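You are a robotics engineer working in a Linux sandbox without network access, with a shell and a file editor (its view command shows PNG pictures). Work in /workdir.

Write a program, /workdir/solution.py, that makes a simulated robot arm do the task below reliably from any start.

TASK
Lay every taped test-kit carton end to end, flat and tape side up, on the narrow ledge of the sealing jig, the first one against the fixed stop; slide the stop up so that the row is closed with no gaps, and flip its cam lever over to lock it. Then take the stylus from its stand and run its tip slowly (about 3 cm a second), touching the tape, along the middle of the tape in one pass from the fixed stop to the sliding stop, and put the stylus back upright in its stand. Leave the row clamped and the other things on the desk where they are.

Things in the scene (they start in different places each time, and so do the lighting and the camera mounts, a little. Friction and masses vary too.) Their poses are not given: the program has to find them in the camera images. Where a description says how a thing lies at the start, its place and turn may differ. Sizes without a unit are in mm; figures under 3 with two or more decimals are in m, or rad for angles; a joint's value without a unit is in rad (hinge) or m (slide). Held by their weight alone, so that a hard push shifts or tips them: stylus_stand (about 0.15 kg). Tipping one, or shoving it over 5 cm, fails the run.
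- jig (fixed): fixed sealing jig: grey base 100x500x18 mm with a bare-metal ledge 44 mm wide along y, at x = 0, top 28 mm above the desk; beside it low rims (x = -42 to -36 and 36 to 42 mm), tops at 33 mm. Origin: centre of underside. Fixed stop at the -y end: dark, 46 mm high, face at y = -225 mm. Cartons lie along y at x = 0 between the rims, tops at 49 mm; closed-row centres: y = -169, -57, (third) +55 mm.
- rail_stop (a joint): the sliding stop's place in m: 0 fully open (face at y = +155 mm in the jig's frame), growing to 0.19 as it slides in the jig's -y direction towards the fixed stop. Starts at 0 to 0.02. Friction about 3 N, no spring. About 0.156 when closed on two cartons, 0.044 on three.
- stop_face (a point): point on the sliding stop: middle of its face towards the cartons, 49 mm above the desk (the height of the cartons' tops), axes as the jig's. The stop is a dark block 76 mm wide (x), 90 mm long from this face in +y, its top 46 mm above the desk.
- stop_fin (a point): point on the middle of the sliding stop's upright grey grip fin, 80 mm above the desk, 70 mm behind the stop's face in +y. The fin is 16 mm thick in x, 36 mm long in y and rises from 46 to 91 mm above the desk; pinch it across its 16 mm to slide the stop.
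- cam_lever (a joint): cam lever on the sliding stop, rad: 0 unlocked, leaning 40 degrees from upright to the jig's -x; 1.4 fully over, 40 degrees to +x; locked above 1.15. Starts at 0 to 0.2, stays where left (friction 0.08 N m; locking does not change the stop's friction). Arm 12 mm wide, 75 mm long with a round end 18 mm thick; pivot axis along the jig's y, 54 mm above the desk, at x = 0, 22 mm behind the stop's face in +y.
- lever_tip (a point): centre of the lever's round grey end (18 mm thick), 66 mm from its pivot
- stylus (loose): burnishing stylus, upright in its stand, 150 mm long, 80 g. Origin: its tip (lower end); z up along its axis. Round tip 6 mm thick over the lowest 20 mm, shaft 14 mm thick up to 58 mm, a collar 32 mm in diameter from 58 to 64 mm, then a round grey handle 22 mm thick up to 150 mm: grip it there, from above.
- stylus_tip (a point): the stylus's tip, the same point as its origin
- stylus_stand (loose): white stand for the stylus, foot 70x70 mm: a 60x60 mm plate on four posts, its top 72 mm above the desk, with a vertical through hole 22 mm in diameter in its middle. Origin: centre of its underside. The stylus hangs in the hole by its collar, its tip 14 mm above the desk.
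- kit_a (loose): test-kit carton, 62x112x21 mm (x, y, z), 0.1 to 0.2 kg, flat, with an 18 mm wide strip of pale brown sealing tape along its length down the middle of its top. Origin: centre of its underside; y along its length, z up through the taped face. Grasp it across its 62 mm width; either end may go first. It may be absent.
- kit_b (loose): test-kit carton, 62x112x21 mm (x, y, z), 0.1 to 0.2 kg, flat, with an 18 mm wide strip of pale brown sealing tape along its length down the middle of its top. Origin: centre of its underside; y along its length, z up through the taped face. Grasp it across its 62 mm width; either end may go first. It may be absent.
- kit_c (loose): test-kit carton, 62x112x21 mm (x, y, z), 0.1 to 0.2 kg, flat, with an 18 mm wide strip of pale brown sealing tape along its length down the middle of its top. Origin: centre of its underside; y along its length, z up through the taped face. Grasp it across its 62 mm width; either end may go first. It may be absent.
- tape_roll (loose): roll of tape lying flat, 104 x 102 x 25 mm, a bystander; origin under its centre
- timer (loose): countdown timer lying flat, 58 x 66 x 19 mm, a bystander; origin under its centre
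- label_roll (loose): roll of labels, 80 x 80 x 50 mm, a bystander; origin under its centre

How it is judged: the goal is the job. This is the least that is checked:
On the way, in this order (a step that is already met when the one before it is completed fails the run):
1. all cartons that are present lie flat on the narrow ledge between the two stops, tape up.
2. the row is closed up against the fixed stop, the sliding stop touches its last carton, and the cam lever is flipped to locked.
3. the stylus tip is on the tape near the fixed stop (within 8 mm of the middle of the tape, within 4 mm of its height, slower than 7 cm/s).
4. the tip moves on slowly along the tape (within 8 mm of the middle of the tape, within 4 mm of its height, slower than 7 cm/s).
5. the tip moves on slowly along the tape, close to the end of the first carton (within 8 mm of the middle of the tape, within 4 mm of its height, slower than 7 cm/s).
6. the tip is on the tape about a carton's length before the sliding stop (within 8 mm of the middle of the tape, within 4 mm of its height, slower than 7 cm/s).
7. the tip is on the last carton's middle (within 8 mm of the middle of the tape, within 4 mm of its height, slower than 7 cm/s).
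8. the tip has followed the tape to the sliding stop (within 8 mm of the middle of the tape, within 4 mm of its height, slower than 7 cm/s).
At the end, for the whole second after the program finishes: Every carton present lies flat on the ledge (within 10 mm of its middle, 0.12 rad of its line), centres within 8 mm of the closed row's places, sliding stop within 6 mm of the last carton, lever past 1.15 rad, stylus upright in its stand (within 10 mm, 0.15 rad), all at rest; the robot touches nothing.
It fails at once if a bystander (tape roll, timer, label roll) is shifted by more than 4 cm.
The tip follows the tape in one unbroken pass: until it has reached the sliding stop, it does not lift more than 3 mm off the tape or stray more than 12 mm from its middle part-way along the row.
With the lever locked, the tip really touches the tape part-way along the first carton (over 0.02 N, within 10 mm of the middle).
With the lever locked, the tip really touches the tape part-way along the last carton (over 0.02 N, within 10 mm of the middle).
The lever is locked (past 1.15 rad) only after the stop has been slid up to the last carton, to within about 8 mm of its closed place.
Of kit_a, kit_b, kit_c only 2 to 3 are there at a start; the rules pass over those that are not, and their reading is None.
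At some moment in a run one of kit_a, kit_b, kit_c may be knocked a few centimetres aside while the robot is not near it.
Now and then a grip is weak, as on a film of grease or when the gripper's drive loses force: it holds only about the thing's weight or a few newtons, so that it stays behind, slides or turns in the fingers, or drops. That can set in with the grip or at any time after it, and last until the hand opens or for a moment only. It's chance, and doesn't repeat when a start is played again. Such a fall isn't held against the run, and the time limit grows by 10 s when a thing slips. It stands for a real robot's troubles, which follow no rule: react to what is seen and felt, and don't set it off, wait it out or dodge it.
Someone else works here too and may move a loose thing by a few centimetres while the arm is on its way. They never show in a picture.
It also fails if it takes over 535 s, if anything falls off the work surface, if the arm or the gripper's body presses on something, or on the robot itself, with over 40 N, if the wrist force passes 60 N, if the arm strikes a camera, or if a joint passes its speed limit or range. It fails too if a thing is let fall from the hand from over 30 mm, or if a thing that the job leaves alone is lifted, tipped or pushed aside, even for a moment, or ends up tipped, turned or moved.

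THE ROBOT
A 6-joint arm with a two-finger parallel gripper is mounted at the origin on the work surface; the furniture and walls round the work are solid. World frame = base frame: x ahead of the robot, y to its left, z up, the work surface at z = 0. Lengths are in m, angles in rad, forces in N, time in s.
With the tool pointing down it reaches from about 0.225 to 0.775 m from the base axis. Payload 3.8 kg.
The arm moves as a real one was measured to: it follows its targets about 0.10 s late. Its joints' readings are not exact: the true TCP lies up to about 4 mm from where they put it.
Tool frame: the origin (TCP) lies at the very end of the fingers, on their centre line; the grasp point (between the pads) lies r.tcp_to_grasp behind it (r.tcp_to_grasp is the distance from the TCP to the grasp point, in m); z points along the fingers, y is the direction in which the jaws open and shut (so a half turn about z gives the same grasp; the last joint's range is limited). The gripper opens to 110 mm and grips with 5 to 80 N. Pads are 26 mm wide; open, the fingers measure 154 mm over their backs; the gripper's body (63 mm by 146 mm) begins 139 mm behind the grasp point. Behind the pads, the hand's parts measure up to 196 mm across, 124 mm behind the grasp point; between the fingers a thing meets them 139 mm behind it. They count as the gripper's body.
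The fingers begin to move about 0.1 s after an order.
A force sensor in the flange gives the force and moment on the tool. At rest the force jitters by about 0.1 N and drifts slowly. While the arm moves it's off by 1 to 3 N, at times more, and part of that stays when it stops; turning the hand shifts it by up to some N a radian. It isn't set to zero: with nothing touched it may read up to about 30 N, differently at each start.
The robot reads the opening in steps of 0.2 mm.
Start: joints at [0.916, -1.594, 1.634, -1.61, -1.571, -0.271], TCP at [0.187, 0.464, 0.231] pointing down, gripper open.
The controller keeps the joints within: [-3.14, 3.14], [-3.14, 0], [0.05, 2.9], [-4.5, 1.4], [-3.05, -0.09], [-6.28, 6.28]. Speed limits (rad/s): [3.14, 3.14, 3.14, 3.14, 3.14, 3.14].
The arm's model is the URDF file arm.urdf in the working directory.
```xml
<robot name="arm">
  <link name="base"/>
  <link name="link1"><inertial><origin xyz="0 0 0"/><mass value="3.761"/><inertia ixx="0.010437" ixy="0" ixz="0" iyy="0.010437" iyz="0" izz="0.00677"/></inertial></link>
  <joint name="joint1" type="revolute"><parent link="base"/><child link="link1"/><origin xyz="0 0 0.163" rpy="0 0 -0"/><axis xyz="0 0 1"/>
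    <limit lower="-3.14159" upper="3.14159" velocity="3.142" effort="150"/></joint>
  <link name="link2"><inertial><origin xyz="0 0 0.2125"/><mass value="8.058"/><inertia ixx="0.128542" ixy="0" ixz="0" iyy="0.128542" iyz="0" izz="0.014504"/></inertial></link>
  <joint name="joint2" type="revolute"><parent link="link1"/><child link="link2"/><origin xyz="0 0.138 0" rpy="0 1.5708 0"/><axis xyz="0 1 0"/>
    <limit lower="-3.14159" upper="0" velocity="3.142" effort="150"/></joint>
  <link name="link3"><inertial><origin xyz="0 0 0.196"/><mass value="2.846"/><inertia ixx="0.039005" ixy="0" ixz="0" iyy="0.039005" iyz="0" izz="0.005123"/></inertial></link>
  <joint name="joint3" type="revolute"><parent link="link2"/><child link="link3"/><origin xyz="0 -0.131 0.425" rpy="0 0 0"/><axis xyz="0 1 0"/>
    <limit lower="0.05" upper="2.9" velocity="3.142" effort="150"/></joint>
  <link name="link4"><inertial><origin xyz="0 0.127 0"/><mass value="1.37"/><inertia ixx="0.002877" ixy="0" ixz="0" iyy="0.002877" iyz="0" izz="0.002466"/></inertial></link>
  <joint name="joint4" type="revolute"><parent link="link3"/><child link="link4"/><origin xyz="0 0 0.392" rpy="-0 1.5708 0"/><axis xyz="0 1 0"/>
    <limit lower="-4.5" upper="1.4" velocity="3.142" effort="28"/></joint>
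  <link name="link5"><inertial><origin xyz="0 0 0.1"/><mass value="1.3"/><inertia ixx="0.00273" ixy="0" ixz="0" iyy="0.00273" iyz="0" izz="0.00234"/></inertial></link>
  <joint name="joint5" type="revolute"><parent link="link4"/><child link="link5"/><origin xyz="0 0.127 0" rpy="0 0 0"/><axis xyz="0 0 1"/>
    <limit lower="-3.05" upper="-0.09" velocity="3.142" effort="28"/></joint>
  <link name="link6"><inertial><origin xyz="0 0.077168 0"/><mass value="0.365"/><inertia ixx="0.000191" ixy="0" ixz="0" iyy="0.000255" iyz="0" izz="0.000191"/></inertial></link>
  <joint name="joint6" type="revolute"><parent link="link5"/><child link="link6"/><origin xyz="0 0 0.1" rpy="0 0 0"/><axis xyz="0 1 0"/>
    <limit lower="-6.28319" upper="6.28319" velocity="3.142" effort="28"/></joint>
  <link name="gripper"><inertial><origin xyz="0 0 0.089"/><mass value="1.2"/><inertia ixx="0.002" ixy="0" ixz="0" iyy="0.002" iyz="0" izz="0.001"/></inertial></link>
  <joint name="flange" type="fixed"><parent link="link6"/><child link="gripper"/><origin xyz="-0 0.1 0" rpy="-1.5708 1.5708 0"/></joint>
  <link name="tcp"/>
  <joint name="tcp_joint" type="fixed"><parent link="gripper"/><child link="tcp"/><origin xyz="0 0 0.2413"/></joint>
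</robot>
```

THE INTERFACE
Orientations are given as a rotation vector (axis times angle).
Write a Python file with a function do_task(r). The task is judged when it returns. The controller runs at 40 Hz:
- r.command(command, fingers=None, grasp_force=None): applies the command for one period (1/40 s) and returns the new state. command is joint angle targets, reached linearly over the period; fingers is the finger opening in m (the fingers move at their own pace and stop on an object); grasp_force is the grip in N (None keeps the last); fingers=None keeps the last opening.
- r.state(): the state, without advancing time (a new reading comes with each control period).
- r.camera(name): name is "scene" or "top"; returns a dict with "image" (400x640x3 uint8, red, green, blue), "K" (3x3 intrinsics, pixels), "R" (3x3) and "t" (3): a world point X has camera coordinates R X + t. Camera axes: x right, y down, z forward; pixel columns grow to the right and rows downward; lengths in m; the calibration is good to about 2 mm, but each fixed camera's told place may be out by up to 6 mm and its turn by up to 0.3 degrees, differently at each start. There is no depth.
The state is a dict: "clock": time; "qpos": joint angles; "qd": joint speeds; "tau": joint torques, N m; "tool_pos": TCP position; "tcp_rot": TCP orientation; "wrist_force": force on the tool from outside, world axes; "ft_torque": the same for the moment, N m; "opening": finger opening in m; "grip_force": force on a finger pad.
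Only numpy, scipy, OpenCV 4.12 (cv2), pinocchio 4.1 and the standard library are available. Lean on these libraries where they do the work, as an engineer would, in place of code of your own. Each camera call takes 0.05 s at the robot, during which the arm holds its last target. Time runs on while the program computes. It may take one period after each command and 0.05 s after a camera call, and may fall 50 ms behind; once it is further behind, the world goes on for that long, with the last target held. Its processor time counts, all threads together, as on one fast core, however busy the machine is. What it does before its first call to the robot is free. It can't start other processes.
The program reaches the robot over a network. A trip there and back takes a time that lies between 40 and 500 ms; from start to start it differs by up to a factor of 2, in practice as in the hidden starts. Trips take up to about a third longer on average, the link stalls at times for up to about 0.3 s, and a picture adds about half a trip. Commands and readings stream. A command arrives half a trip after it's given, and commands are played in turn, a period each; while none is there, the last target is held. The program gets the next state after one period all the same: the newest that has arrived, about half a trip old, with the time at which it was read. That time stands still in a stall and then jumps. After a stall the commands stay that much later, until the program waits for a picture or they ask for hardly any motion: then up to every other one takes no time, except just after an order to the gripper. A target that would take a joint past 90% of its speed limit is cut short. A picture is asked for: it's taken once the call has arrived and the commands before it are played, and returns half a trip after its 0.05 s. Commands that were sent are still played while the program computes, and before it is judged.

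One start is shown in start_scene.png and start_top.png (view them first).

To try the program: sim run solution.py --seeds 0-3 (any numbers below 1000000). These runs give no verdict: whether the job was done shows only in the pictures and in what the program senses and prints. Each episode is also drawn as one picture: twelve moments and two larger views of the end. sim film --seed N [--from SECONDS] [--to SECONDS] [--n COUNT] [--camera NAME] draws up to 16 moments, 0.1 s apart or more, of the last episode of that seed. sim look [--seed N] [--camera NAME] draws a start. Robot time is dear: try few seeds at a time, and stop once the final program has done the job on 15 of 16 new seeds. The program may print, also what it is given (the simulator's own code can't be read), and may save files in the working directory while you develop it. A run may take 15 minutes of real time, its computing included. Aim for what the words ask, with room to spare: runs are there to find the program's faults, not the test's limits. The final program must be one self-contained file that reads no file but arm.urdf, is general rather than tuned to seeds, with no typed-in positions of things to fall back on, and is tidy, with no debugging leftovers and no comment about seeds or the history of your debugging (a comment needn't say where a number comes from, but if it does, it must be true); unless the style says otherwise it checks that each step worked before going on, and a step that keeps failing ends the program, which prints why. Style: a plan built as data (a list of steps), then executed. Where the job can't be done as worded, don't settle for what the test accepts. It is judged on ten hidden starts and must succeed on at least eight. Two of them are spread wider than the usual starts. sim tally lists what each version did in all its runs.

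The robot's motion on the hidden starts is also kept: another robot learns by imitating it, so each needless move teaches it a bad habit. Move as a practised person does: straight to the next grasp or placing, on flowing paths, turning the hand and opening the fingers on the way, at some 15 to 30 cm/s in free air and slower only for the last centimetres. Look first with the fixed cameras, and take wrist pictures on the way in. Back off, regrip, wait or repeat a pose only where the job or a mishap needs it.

View /workdir/start_scene.png

View /workdir/start_top.png

```bash
cd /workdir; ls -la; sim --help; cat arm.urdf | head -50; nproc; python -V
```

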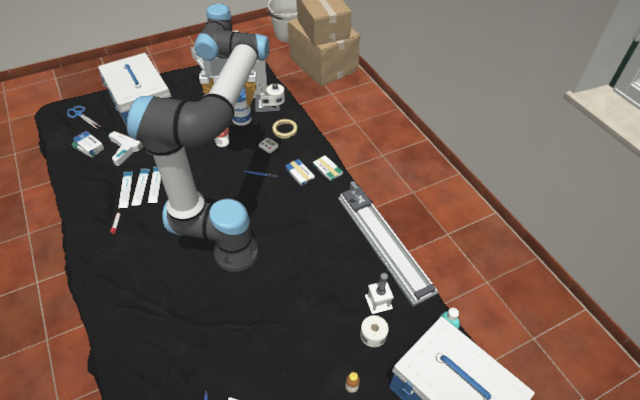

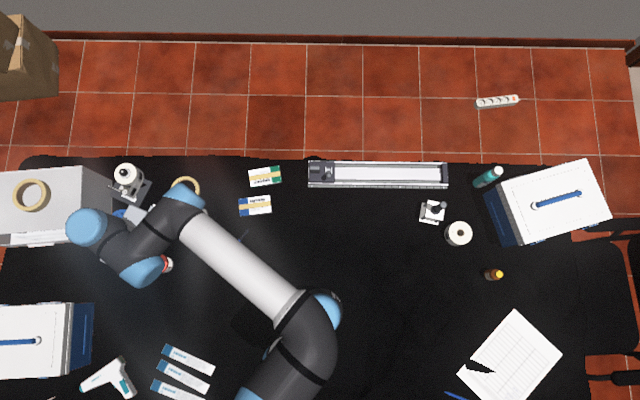

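```text
total 760
drwxr-xr-x  3 agent agent   4096 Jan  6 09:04 .
drwxr-xr-x 23 root  root    4096 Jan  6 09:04 ..
-rw-r--r--  1 agent agent   2853 Jan  1  1970 arm.urdf
drwxr-xr-x  2 agent agent   4096 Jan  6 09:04 pics
-rw-r--r--  1 agent agent 333447 Jan  1  1970 start_scene.png
-rw-r--r--  1 agent agent 425172 Jan  1  1970 start_top.png
usage: sim [-h] {run,look,film,tally} ...

positional arguments:
  {run,look,film,tally}

options:
  -h, --help            show this help message and exit
<robot name="arm">
  <link name="base"/>
  <link name="link1"><inertial><origin xyz="0 0 0"/><mass value="3.761"/><inertia ixx="0.010437" ixy="0" ixz="0" iyy="0.010437" iyz="0" izz="0.00677"/></inertial></link>
  <joint name="joint1" type="revolute"><parent link="base"/><child link="link1"/><origin xyz="0 0 0.163" rpy="0 0 -0"/><axis xyz="0 0 1"/>
    <limit lower="-3.14159" upper="3.14159" velocity="3.142" effort="150"/></joint>
  <link name="link2"><inertial><origin xyz="0 0 0.2125"/><mass value="8.058"/><inertia ixx="0.128542" ixy="0" ixz="0" iyy="0.128542" iyz="0" izz="0.014504"/></inertial></link>
  <joint name="joint2" type="revolute"><parent link="link1"/><child link="link2"/><origin xyz="0 0.138 0" rpy="0 1.5708 0"/><axis xyz="0 1 0"/>
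    <limit lower="-3.14159" upper="0" velocity="3.142" effort="150"/></joint>
  <link name="link3"><inertial><origin xyz="0 0 0.196"/><mass value="2.846"/><inertia ixx="0.039005" ixy="0" ixz="0" iyy="0.039005" iyz="0" izz="0.005123"/></inertial></link>
  <joint name="joint3" type="revolute"><parent link="link2"/><child link="link3"/><origin xyz="0 -0.131 0.425" rpy="0 0 0"/><axis xyz="0 1 0"/>
    <limit lower="0.05" upper="2.9" velocity="3.142" effort="150"/></joint>
  <link name="link4"><inertial><origin xyz="0 0.127 0"/><mass value="1.37"/><inertia ixx="0.002877" ixy="0" ixz="0" iyy="0.002877" iyz="0" izz="0.002466"/></inertial></link>
  <joint name="joint4" type="revolute"><parent link="link3"/><child link="link4"/><origin xyz="0 0 0.392" rpy="-0 1.5708 0"/><axis xyz="0 1 0"/>
    <limit lower="-4.5" upper="1.4" velocity="3.142" effort="28"/></joint>
  <link name="link5"><inertial><origin xyz="0 0 0.1"/><mass value="1.3"/><inertia ixx="0.00273" ixy="0" ixz="0" iyy="0.00273" iyz="0" izz="0.00234"/></inertial></link>
  <joint name="joint5" type="revolute"><parent link="link4"/><child link="link5"/><origin xyz="0 0.127 0" rpy="0 0 0"/><axis xyz="0 0 1"/>
    <limit lower="-3.05" upper="-0.09" velocity="3.142" effort="28"/></joint>
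  <link name="link6"><inertial><origin xyz="0 0.077168 0"/><mass value="0.365"/><inertia ixx="0.000191" ixy="0" ixz="0" iyy="0.000255" iyz="0" izz="0.000191"/></inertial></link>
  <joint name="joint6" type="revolute"><parent link="link5"/><child link="link6"/><origin xyz="0 0 0.1" rpy="0 0 0"/><axis xyz="0 1 0"/>
    <limit lower="-6.28319" upper="6.28319" velocity="3.142" effort="28"/></joint>
  <link name="gripper"><inertial><origin xyz="0 0 0.089"/><mass value="1.2"/><inertia ixx="0.002" ixy="0" ixz="0" iyy="0.002" iyz="0" izz="0.001"/></inertial></link>
  <joint name="flange" type="fixed"><parent link="link6"/><child link="gripper"/><origin xyz="-0 0.1 0" rpy="-1.5708 1.5708 0"/></joint>
  <link name="tcp"/>
  <joint name="tcp_joint" type="fixed"><parent link="gripper"/><child link="tcp"/><origin xyz="0 0 0.2413"/></joint>
</robot>4
Python 3.13.15
```

```bash
cd /workdir; for c in run look film tally; do sim $c --help; done; ls pics; sim look --seed 1; ls pics; python -c "import matplotlib, PIL; print('ok')"; pip list 2>/dev/null
```

```text
usage: sim run [-h] [--seeds SEEDS] [--film] program

positional arguments:
  program

options:
  -h, --help     show this help message and exit
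  --seeds SEEDS
  --film
usage: sim look [-h] [--seed SEED] [--camera CAMERA]

options:
  -h, --help       show this help message and exit
  --seed SEED
  --camera CAMERA
usage: sim film [-h] [--seed SEED] [--from START] [--to STOP] [--n N]
                [--camera CAMERA]

options:
  -h, --help       show this help message and exit
  --seed SEED
  --from START
  --to STOP
  --n N
  --camera CAMERA
usage: sim tally [-h] [program]

positional arguments:
  program

options:
  -h, --help  show this help message and exit
picture: /workdir/pics/look_1.png
look_1.png
Traceback (most recent call last):
  File "<string>", line 1, in <module>
    import matplotlib, PIL; print('ok')
    ^^^^^^^^^^^^^^^^^^^^^^
ModuleNotFoundError: No module named 'matplotlib'
```

View /workdir/pics/look_1.png

```bash
cd /workdir; python -c "
import cv2
print(cv2.imread('pics/look_1.png').shape)
a=cv2.imread('start_top.png');b=cv2.imread('start_scene.png')
cv2.imwrite('z1.png',cv2.resize(a[140:270,160:500],None,fx=4,fy=4,interpolation=cv2.INTER_CUBIC))
cv2.imwrite('z2.png',cv2.resize(b[110:350,240:470],None,fx=4,fy=4,interpolation=cv2.INTER_CUBIC))
"
```

View /workdir/z1.png

View /workdir/z2.png

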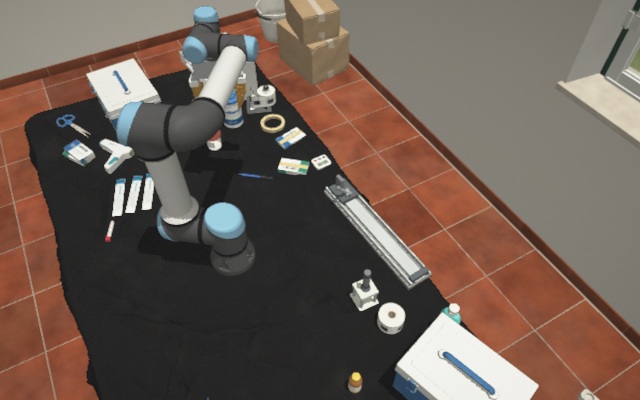

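```text
(400, 640, 3)
```

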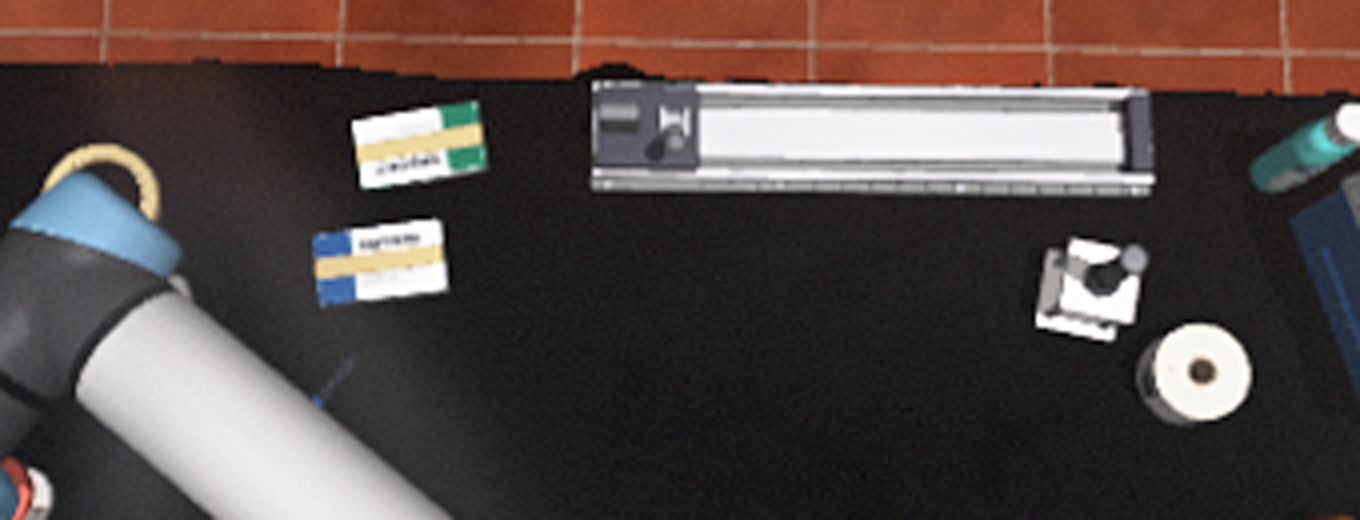

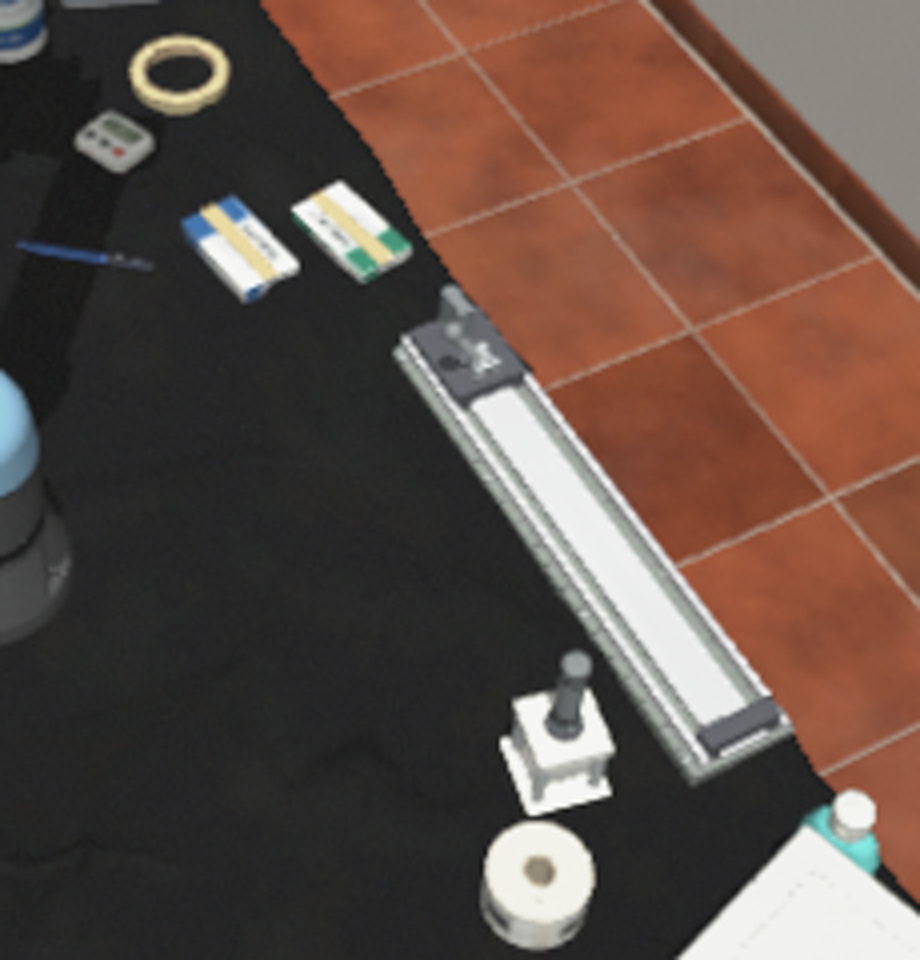

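```bash
cd /workdir; mkdir -p data; cat > cap.py <<'E'
import numpy as np, pickle, time, os
def do_task(r):
    s=r.state(); print(s, r.tcp_to_grasp, [a for a in dir(r) if not a.startswith('_')])
    d={}
    for n in ('top','scene'):
        d[n]=r.camera(n); print(r.state()['clock'])
    d['top2']=r.camera('top'); d['scene2']=r.camera('scene')
    d['state']=s
    print({k:v for k,v in d['top'].items() if k!='image'},{k:v for k,v in d['scene'].items() if k!='image'})
    pickle.dump(d,open('data/cap_%d_%d.pkl'%(time.time()*1000,os.getpid()),'wb'))
E
time sim run cap.py --seeds 0-1; ls data pics
```

```text
seed 0: ran (3.73 s)
  peaks (forces smoothed over 0.04 s; joint_speed as a share of its limit): {'wrist_N': 0.03, 'joint_speed': 0.0}
  printed:
    {'clock': 0.0, 'qpos': array([ 0.915696, -1.594296,  1.6338  , -1.610304, -1.5708  , -0.271308]), 'qd': array([ 3.39732030e-04, -2.30337473e-04, -1.06555655e-03, -6.98363350e-04,
           -6.50420173e-04,  4.98440414e-05]), 'tau': array([ 2.71383436e-02, -2.33765336e+01, -2.45751135e+01, -2.86065063e+00,
           -2.47406697e-03,  1.31385568e-02]), 'tool_pos': array([0.18721657, 0.4636261 , 0.23110148]), 'tcp_rot': array([-1.75698826e+00,  2.60433628e+00, -3.64593586e-06]), 'wrist_force': array([  3.51313626,   6.17186702, -10.30085397]), 'ft_torque': array([ 0.27073663, -0.0424091 ,  0.06814707]), 'grip_force': 0.0, 'opening': 0.11051699999999999} 0.0189 ['PlanningError', 'camera', 'command', 'state', 'tcp_to_grasp']
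    0.4083
    1.0083
    {'K': array([[392.85533357,   0.        , 320.8123484 ],
           [  0.        , 392.85533357, 206.02559387],
           [  0.        ,   0.        ,   1.        ]]), 'R': array([[ 0.00257678, -0.9999938 ,  0.00239826],
           [-0.98143017, -0.00298893, -0.1917965 ],
           [ 0.19180248, -0.0018595 , -0.98143179]]), 't': array([0.02611481, 0.36132811, 1.33828561])} {'K': array([[503.1383632 ,   0.        , 320.94464936],
           [  0.        , 503.1383632 , 196.2255617 ],
           [  0.        ,   0.        ,   1.        ]]), 'R': array([[ 0.86882027, -0.49462035, -0.02240632],
           [-0.39089719, -0.65744515, -0.64417797],
           [ 0.30389261,  0.56843344, -0.76454739]]), 't': array([-0.27676798,  0.1860993 ,  1.73895676])}
seed 1: ran (4.18 s)
  peaks (forces smoothed over 0.04 s; joint_speed as a share of its limit): {'wrist_N': 0.03, 'joint_speed': 0.0}
  printed:
    {'clock': 0.0, 'qpos': array([ 0.915696, -1.594296,  1.6338  , -1.610304, -1.5708  , -0.271296]), 'qd': array([-0.00041536,  0.00030195, -0.00090451, -0.00028936,  0.00145078,
            0.0010026 ]), 'tau': array([  0.03428556, -23.41975277, -24.55880107,  -2.85575601,
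             0.03394657,   0.03064729]), 'tool_pos': array([0.18721657, 0.4636261 , 0.23110148]), 'tcp_rot': array([-1.75697263e+00,  2.60434682e+00, -3.64589206e-06]), 'wrist_force': array([ 0.75874849, -6.29762456, -2.66737934]), 'ft_torque': array([ 0.01333553, -0.02422099,  0.08018309]), 'grip_force': 0.0, 'opening': 0.11051699999999999} 0.0189 ['PlanningError', 'camera', 'command', 'state', 'tcp_to_grasp']
    0.5083
    1.225
    {'K': array([[392.85533357,   0.        , 320.8123484 ],
           [  0.        , 392.85533357, 206.02559387],
           [  0.        ,   0.        ,   1.        ]]), 'R': array([[-0.01905209, -0.99981235,  0.00350468],
           [-0.98565725,  0.01819425, -0.16777591],
           [ 0.16768066, -0.0066509 , -0.98581893]]), 't': array([0.01601916, 0.32712203, 1.34240074])} {'K': array([[503.1383632 ,   0.        , 320.94464936],
           [  0.        , 503.1383632 , 196.2255617 ],
           [  0.        ,   0.        ,   1.        ]]), 'R': array([[ 0.87340851, -0.48698462, -0.00188769],
           [-0.37182595, -0.66435782, -0.64836267],
           [ 0.31448854,  0.56698737, -0.76132929]]), 't': array([-0.30289971,  0.20926764,  1.72166523])}
2 run
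data:
cap_1799226396043_952.pkl
cap_1799226396356_951.pkl

pics:
look_1.png

real	0m5.867s
user	0m0.025s
sys	0m0.004s
```

```bash
cd /workdir; sed -i '/print/d' cap.py; sed -i 's/^def do_task(r):/def do_task(r):\n    s=r.state()/; s/^    for n in .*/    for n in ("top","scene"): d[n]=r.camera(n)/' cap.py; cat cap.py; rm data/*; for s in $(seq 0 23); do sim run cap.py --seeds $s >/dev/null; mv data/cap_* data/s$s.pkl; done; ls data pics
cat > common.py <<'E'
import numpy as np, cv2, pickle
def load(s): return pickle.load(open(f'data/s{s}.pkl','rb'))
def ortho(c,z,x0=0.15,x1=0.8,y0=-0.7,y1=0.7,res=0.002):
    xs=np.arange(x1,x0,-res); ys=np.arange(y1,y0,-res)
    Y,X=np.meshgrid(ys,xs); P=np.stack([X,Y,np.full_like(X,z)],-1)
    p=(P@c['R'].T+c['t'])@c['K'].T
    return cv2.remap(c['image'],(p[...,0]/p[...,2]).astype('f4'),(p[...,1]/p[...,2]).astype('f4'),cv2.INTER_CUBIC)
def save(n,im): cv2.imwrite(n,im[...,::-1])
E
python -c "
from common import *
for k in range(2):
  ims=[ortho(load(s)['top'],0.02,0.25,0.75,-0.65,0.65) for s in range(12*k,12*k+12)]
  save(f'z{k}.png',np.vstack([np.hstack(ims[i:i+3]) for i in range(0,12,3)]))
"
```

View /workdir/z0.png

View /workdir/z1.png

```text
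import numpy as np, pickle, time, os
def do_task(r):
    s=r.state()
    d={}
    for n in ("top","scene"): d[n]=r.camera(n)
    d['top2']=r.camera('top'); d['scene2']=r.camera('scene')
    d['state']=s
    pickle.dump(d,open('data/cap_%d_%d.pkl'%(time.time()*1000,os.getpid()),'wb'))
data:
s0.pkl
s1.pkl
s10.pkl
s11.pkl
s12.pkl
s13.pkl
s14.pkl
s15.pkl
s16.pkl
s17.pkl
s18.pkl
s19.pkl
s2.pkl
s20.pkl
s21.pkl
s22.pkl
s23.pkl
s3.pkl
s4.pkl
s5.pkl
s6.pkl
s7.pkl
s8.pkl
s9.pkl

pics:
look_1.png
```

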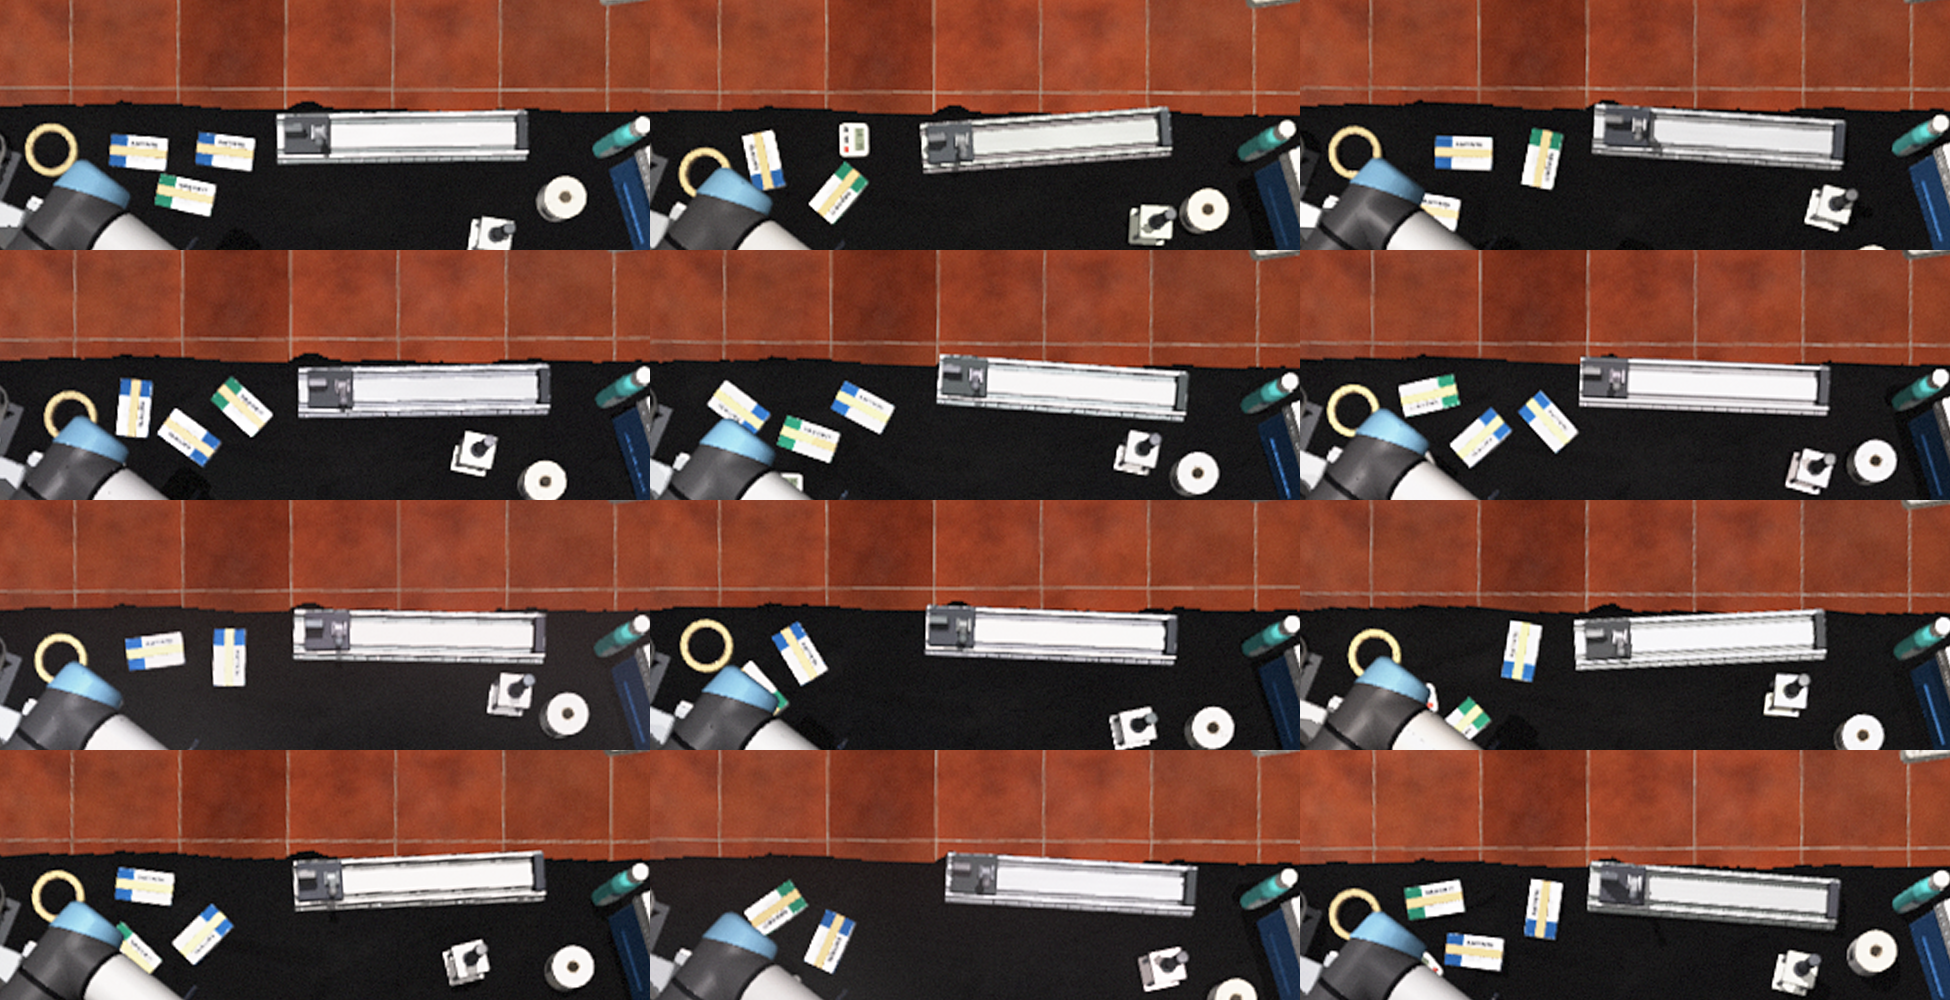

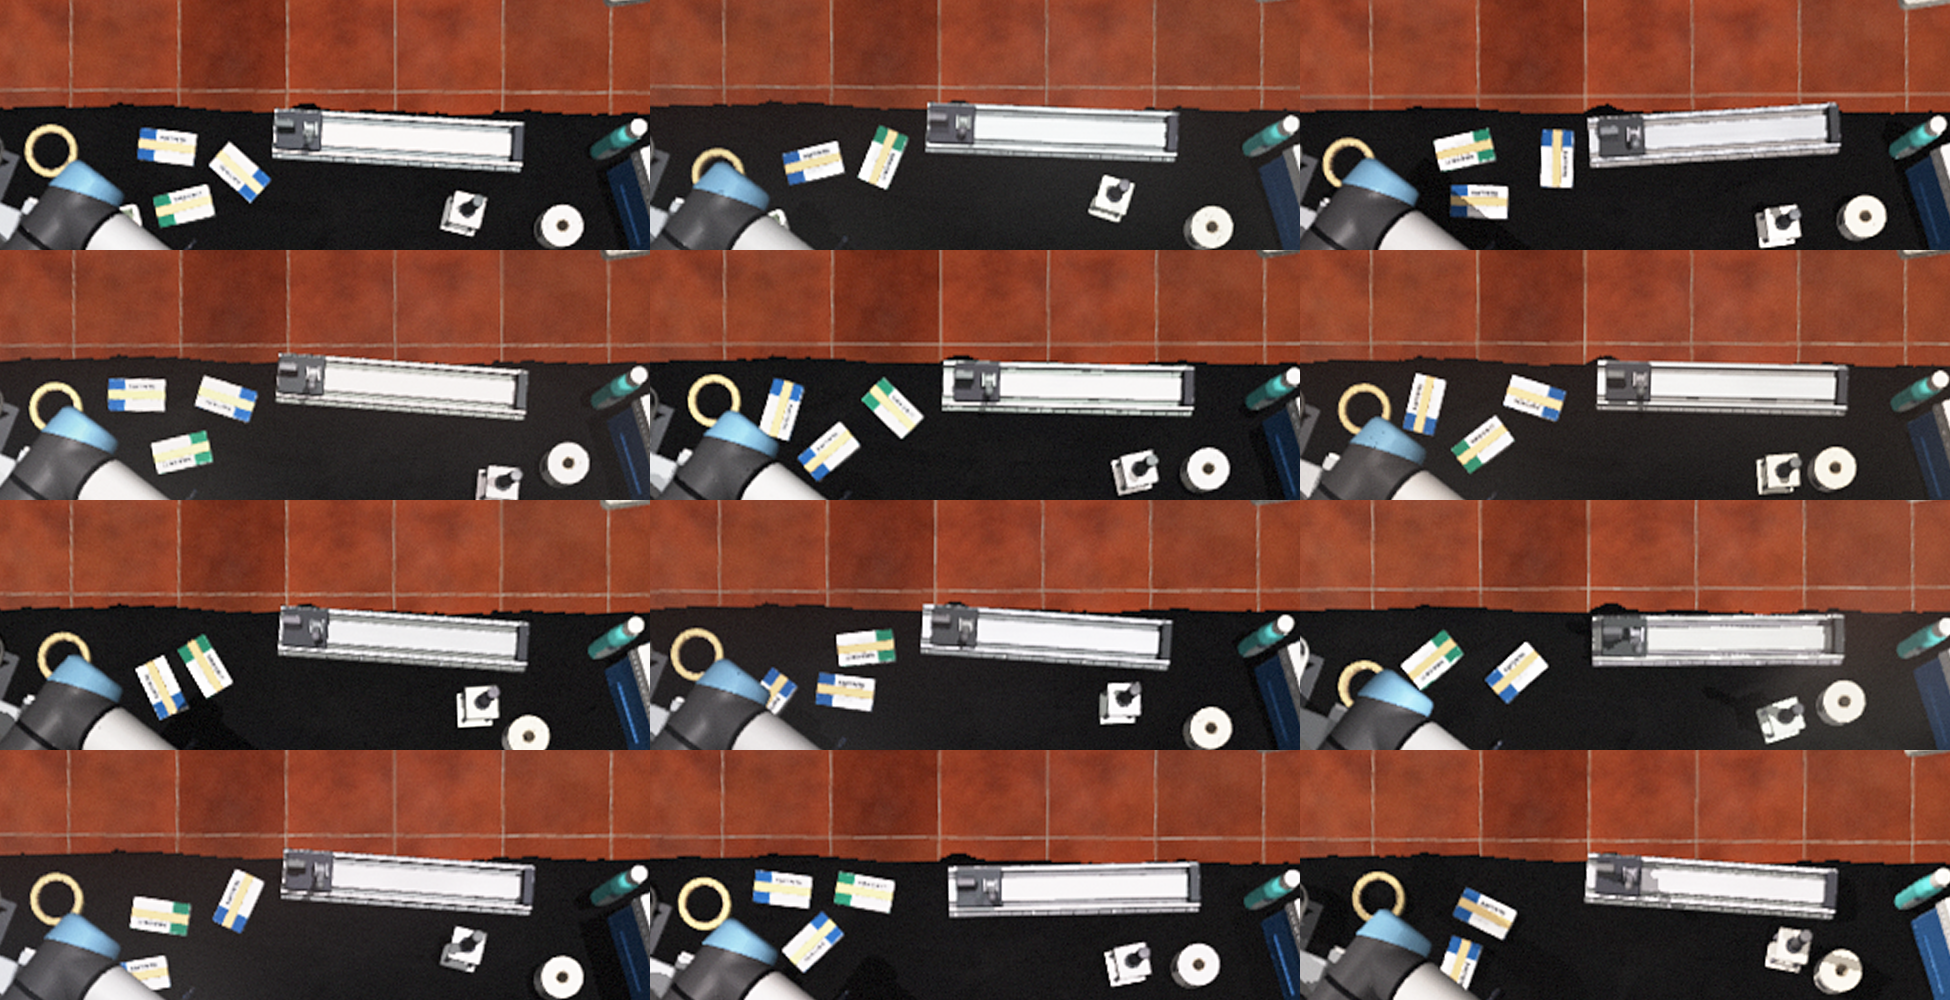

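```bash
cd /workdir; python -c "
from common import *
ims=[ortho(load(s)['scene'],0.02,0.15,0.6,-0.65,0.65) for s in [0,1,2,3,4,5,7,8,9,14,19,23]]
save(f'z0.png',np.vstack([np.hstack(ims[i:i+3]) for i in range(0,12,3)]))
ims=[]
for s in [1,14,23]:
  d=load(s)
  ims.append(ortho(d['top'],0.028,0.2,0.58,-0.45,0.5,0.001)); ims.append(ortho(d['scene'],0.028,0.2,0.58,-0.45,0.5,0.001))
save(f'z1.png',np.vstack([np.hstack(ims[i:i+2]) for i in range(0,6,2)]))
for s in range(24):
  d=load(s); print(s,[np.round(-d[n]['R'].T@d[n]['t'],3) for n in ('top','scene')], np.std(d['top']['image'].astype(int)-d['top2']['image']).round(1),np.std(d['scene']['image'].astype(int)-d['scene2']['image']).round(1))
"
```

View /workdir/z0.png

View /workdir/z1.png

```text
0 [array([0.098, 0.03 , 1.383]), array([-0.215, -1.003,  1.443])] 3.6 1.1
1 [array([0.098, 0.019, 1.378]), array([-0.199, -0.985,  1.446])] 3.7 1.1
2 [array([0.084, 0.011, 1.407]), array([-0.22 , -1.003,  1.452])] 3.8 1.2
3 [array([0.099, 0.011, 1.402]), array([-0.21 , -0.992,  1.456])] 3.6 1.1
4 [array([0.1  , 0.017, 1.375]), array([-0.204, -0.981,  1.468])] 3.7 1.1
5 [array([0.074, 0.017, 1.405]), array([-0.208, -0.975,  1.444])] 3.7 1.2
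6 [array([ 8.200e-02, -1.000e-03,  1.406e+00]), array([-0.198, -0.975,  1.469])] 3.5 1.1
7 [array([0.099, 0.028, 1.375]), array([-0.229, -0.996,  1.44 ])] 3.8 1.1
8 [array([0.073, 0.024, 1.397]), array([-0.23 , -0.984,  1.463])] 3.7 1.1
9 [array([0.072, 0.013, 1.402]), array([-0.219, -0.971,  1.444])] 3.7 1.2
10 [array([0.087, 0.014, 1.409]), array([-0.228, -0.982,  1.442])] 3.5 1.1
11 [array([0.075, 0.016, 1.376]), array([-0.228, -0.979,  1.464])] 3.7 1.2
12 [array([0.079, 0.01 , 1.408]), array([-0.199, -0.988,  1.459])] 3.7 1.2
13 [array([0.098, 0.003, 1.385]), array([-0.211, -0.985,  1.445])] 3.5 1.2
14 [array([0.074, 0.013, 1.376]), array([-0.21 , -0.987,  1.442])] 3.7 1.1
15 [array([0.078, 0.002, 1.375]), array([-0.234, -0.99 ,  1.44 ])] 3.4 1.2
16 [array([0.072, 0.012, 1.407]), array([-0.219, -1.008,  1.46 ])] 3.7 1.2
17 [array([0.095, 0.025, 1.374]), array([-0.207, -0.996,  1.448])] 3.5 1.2
18 [array([0.069, 0.005, 1.401]), array([-0.209, -0.99 ,  1.463])] 3.7 1.1
19 [array([0.079, 0.008, 1.404]), array([-0.211, -1.008,  1.459])] 3.6 1.2
20 [array([0.104, 0.024, 1.402]), array([-0.226, -0.996,  1.442])] 3.5 1.1
21 [array([0.097, 0.007, 1.412]), array([-0.219, -0.992,  1.479])] 3.6 1.2
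22 [array([0.1  , 0.01 , 1.412]), array([-0.235, -0.978,  1.451])] 3.7 1.1
23 [array([0.081, 0.018, 1.405]), array([-0.219, -1.008,  1.449])] 3.7 1.1
```

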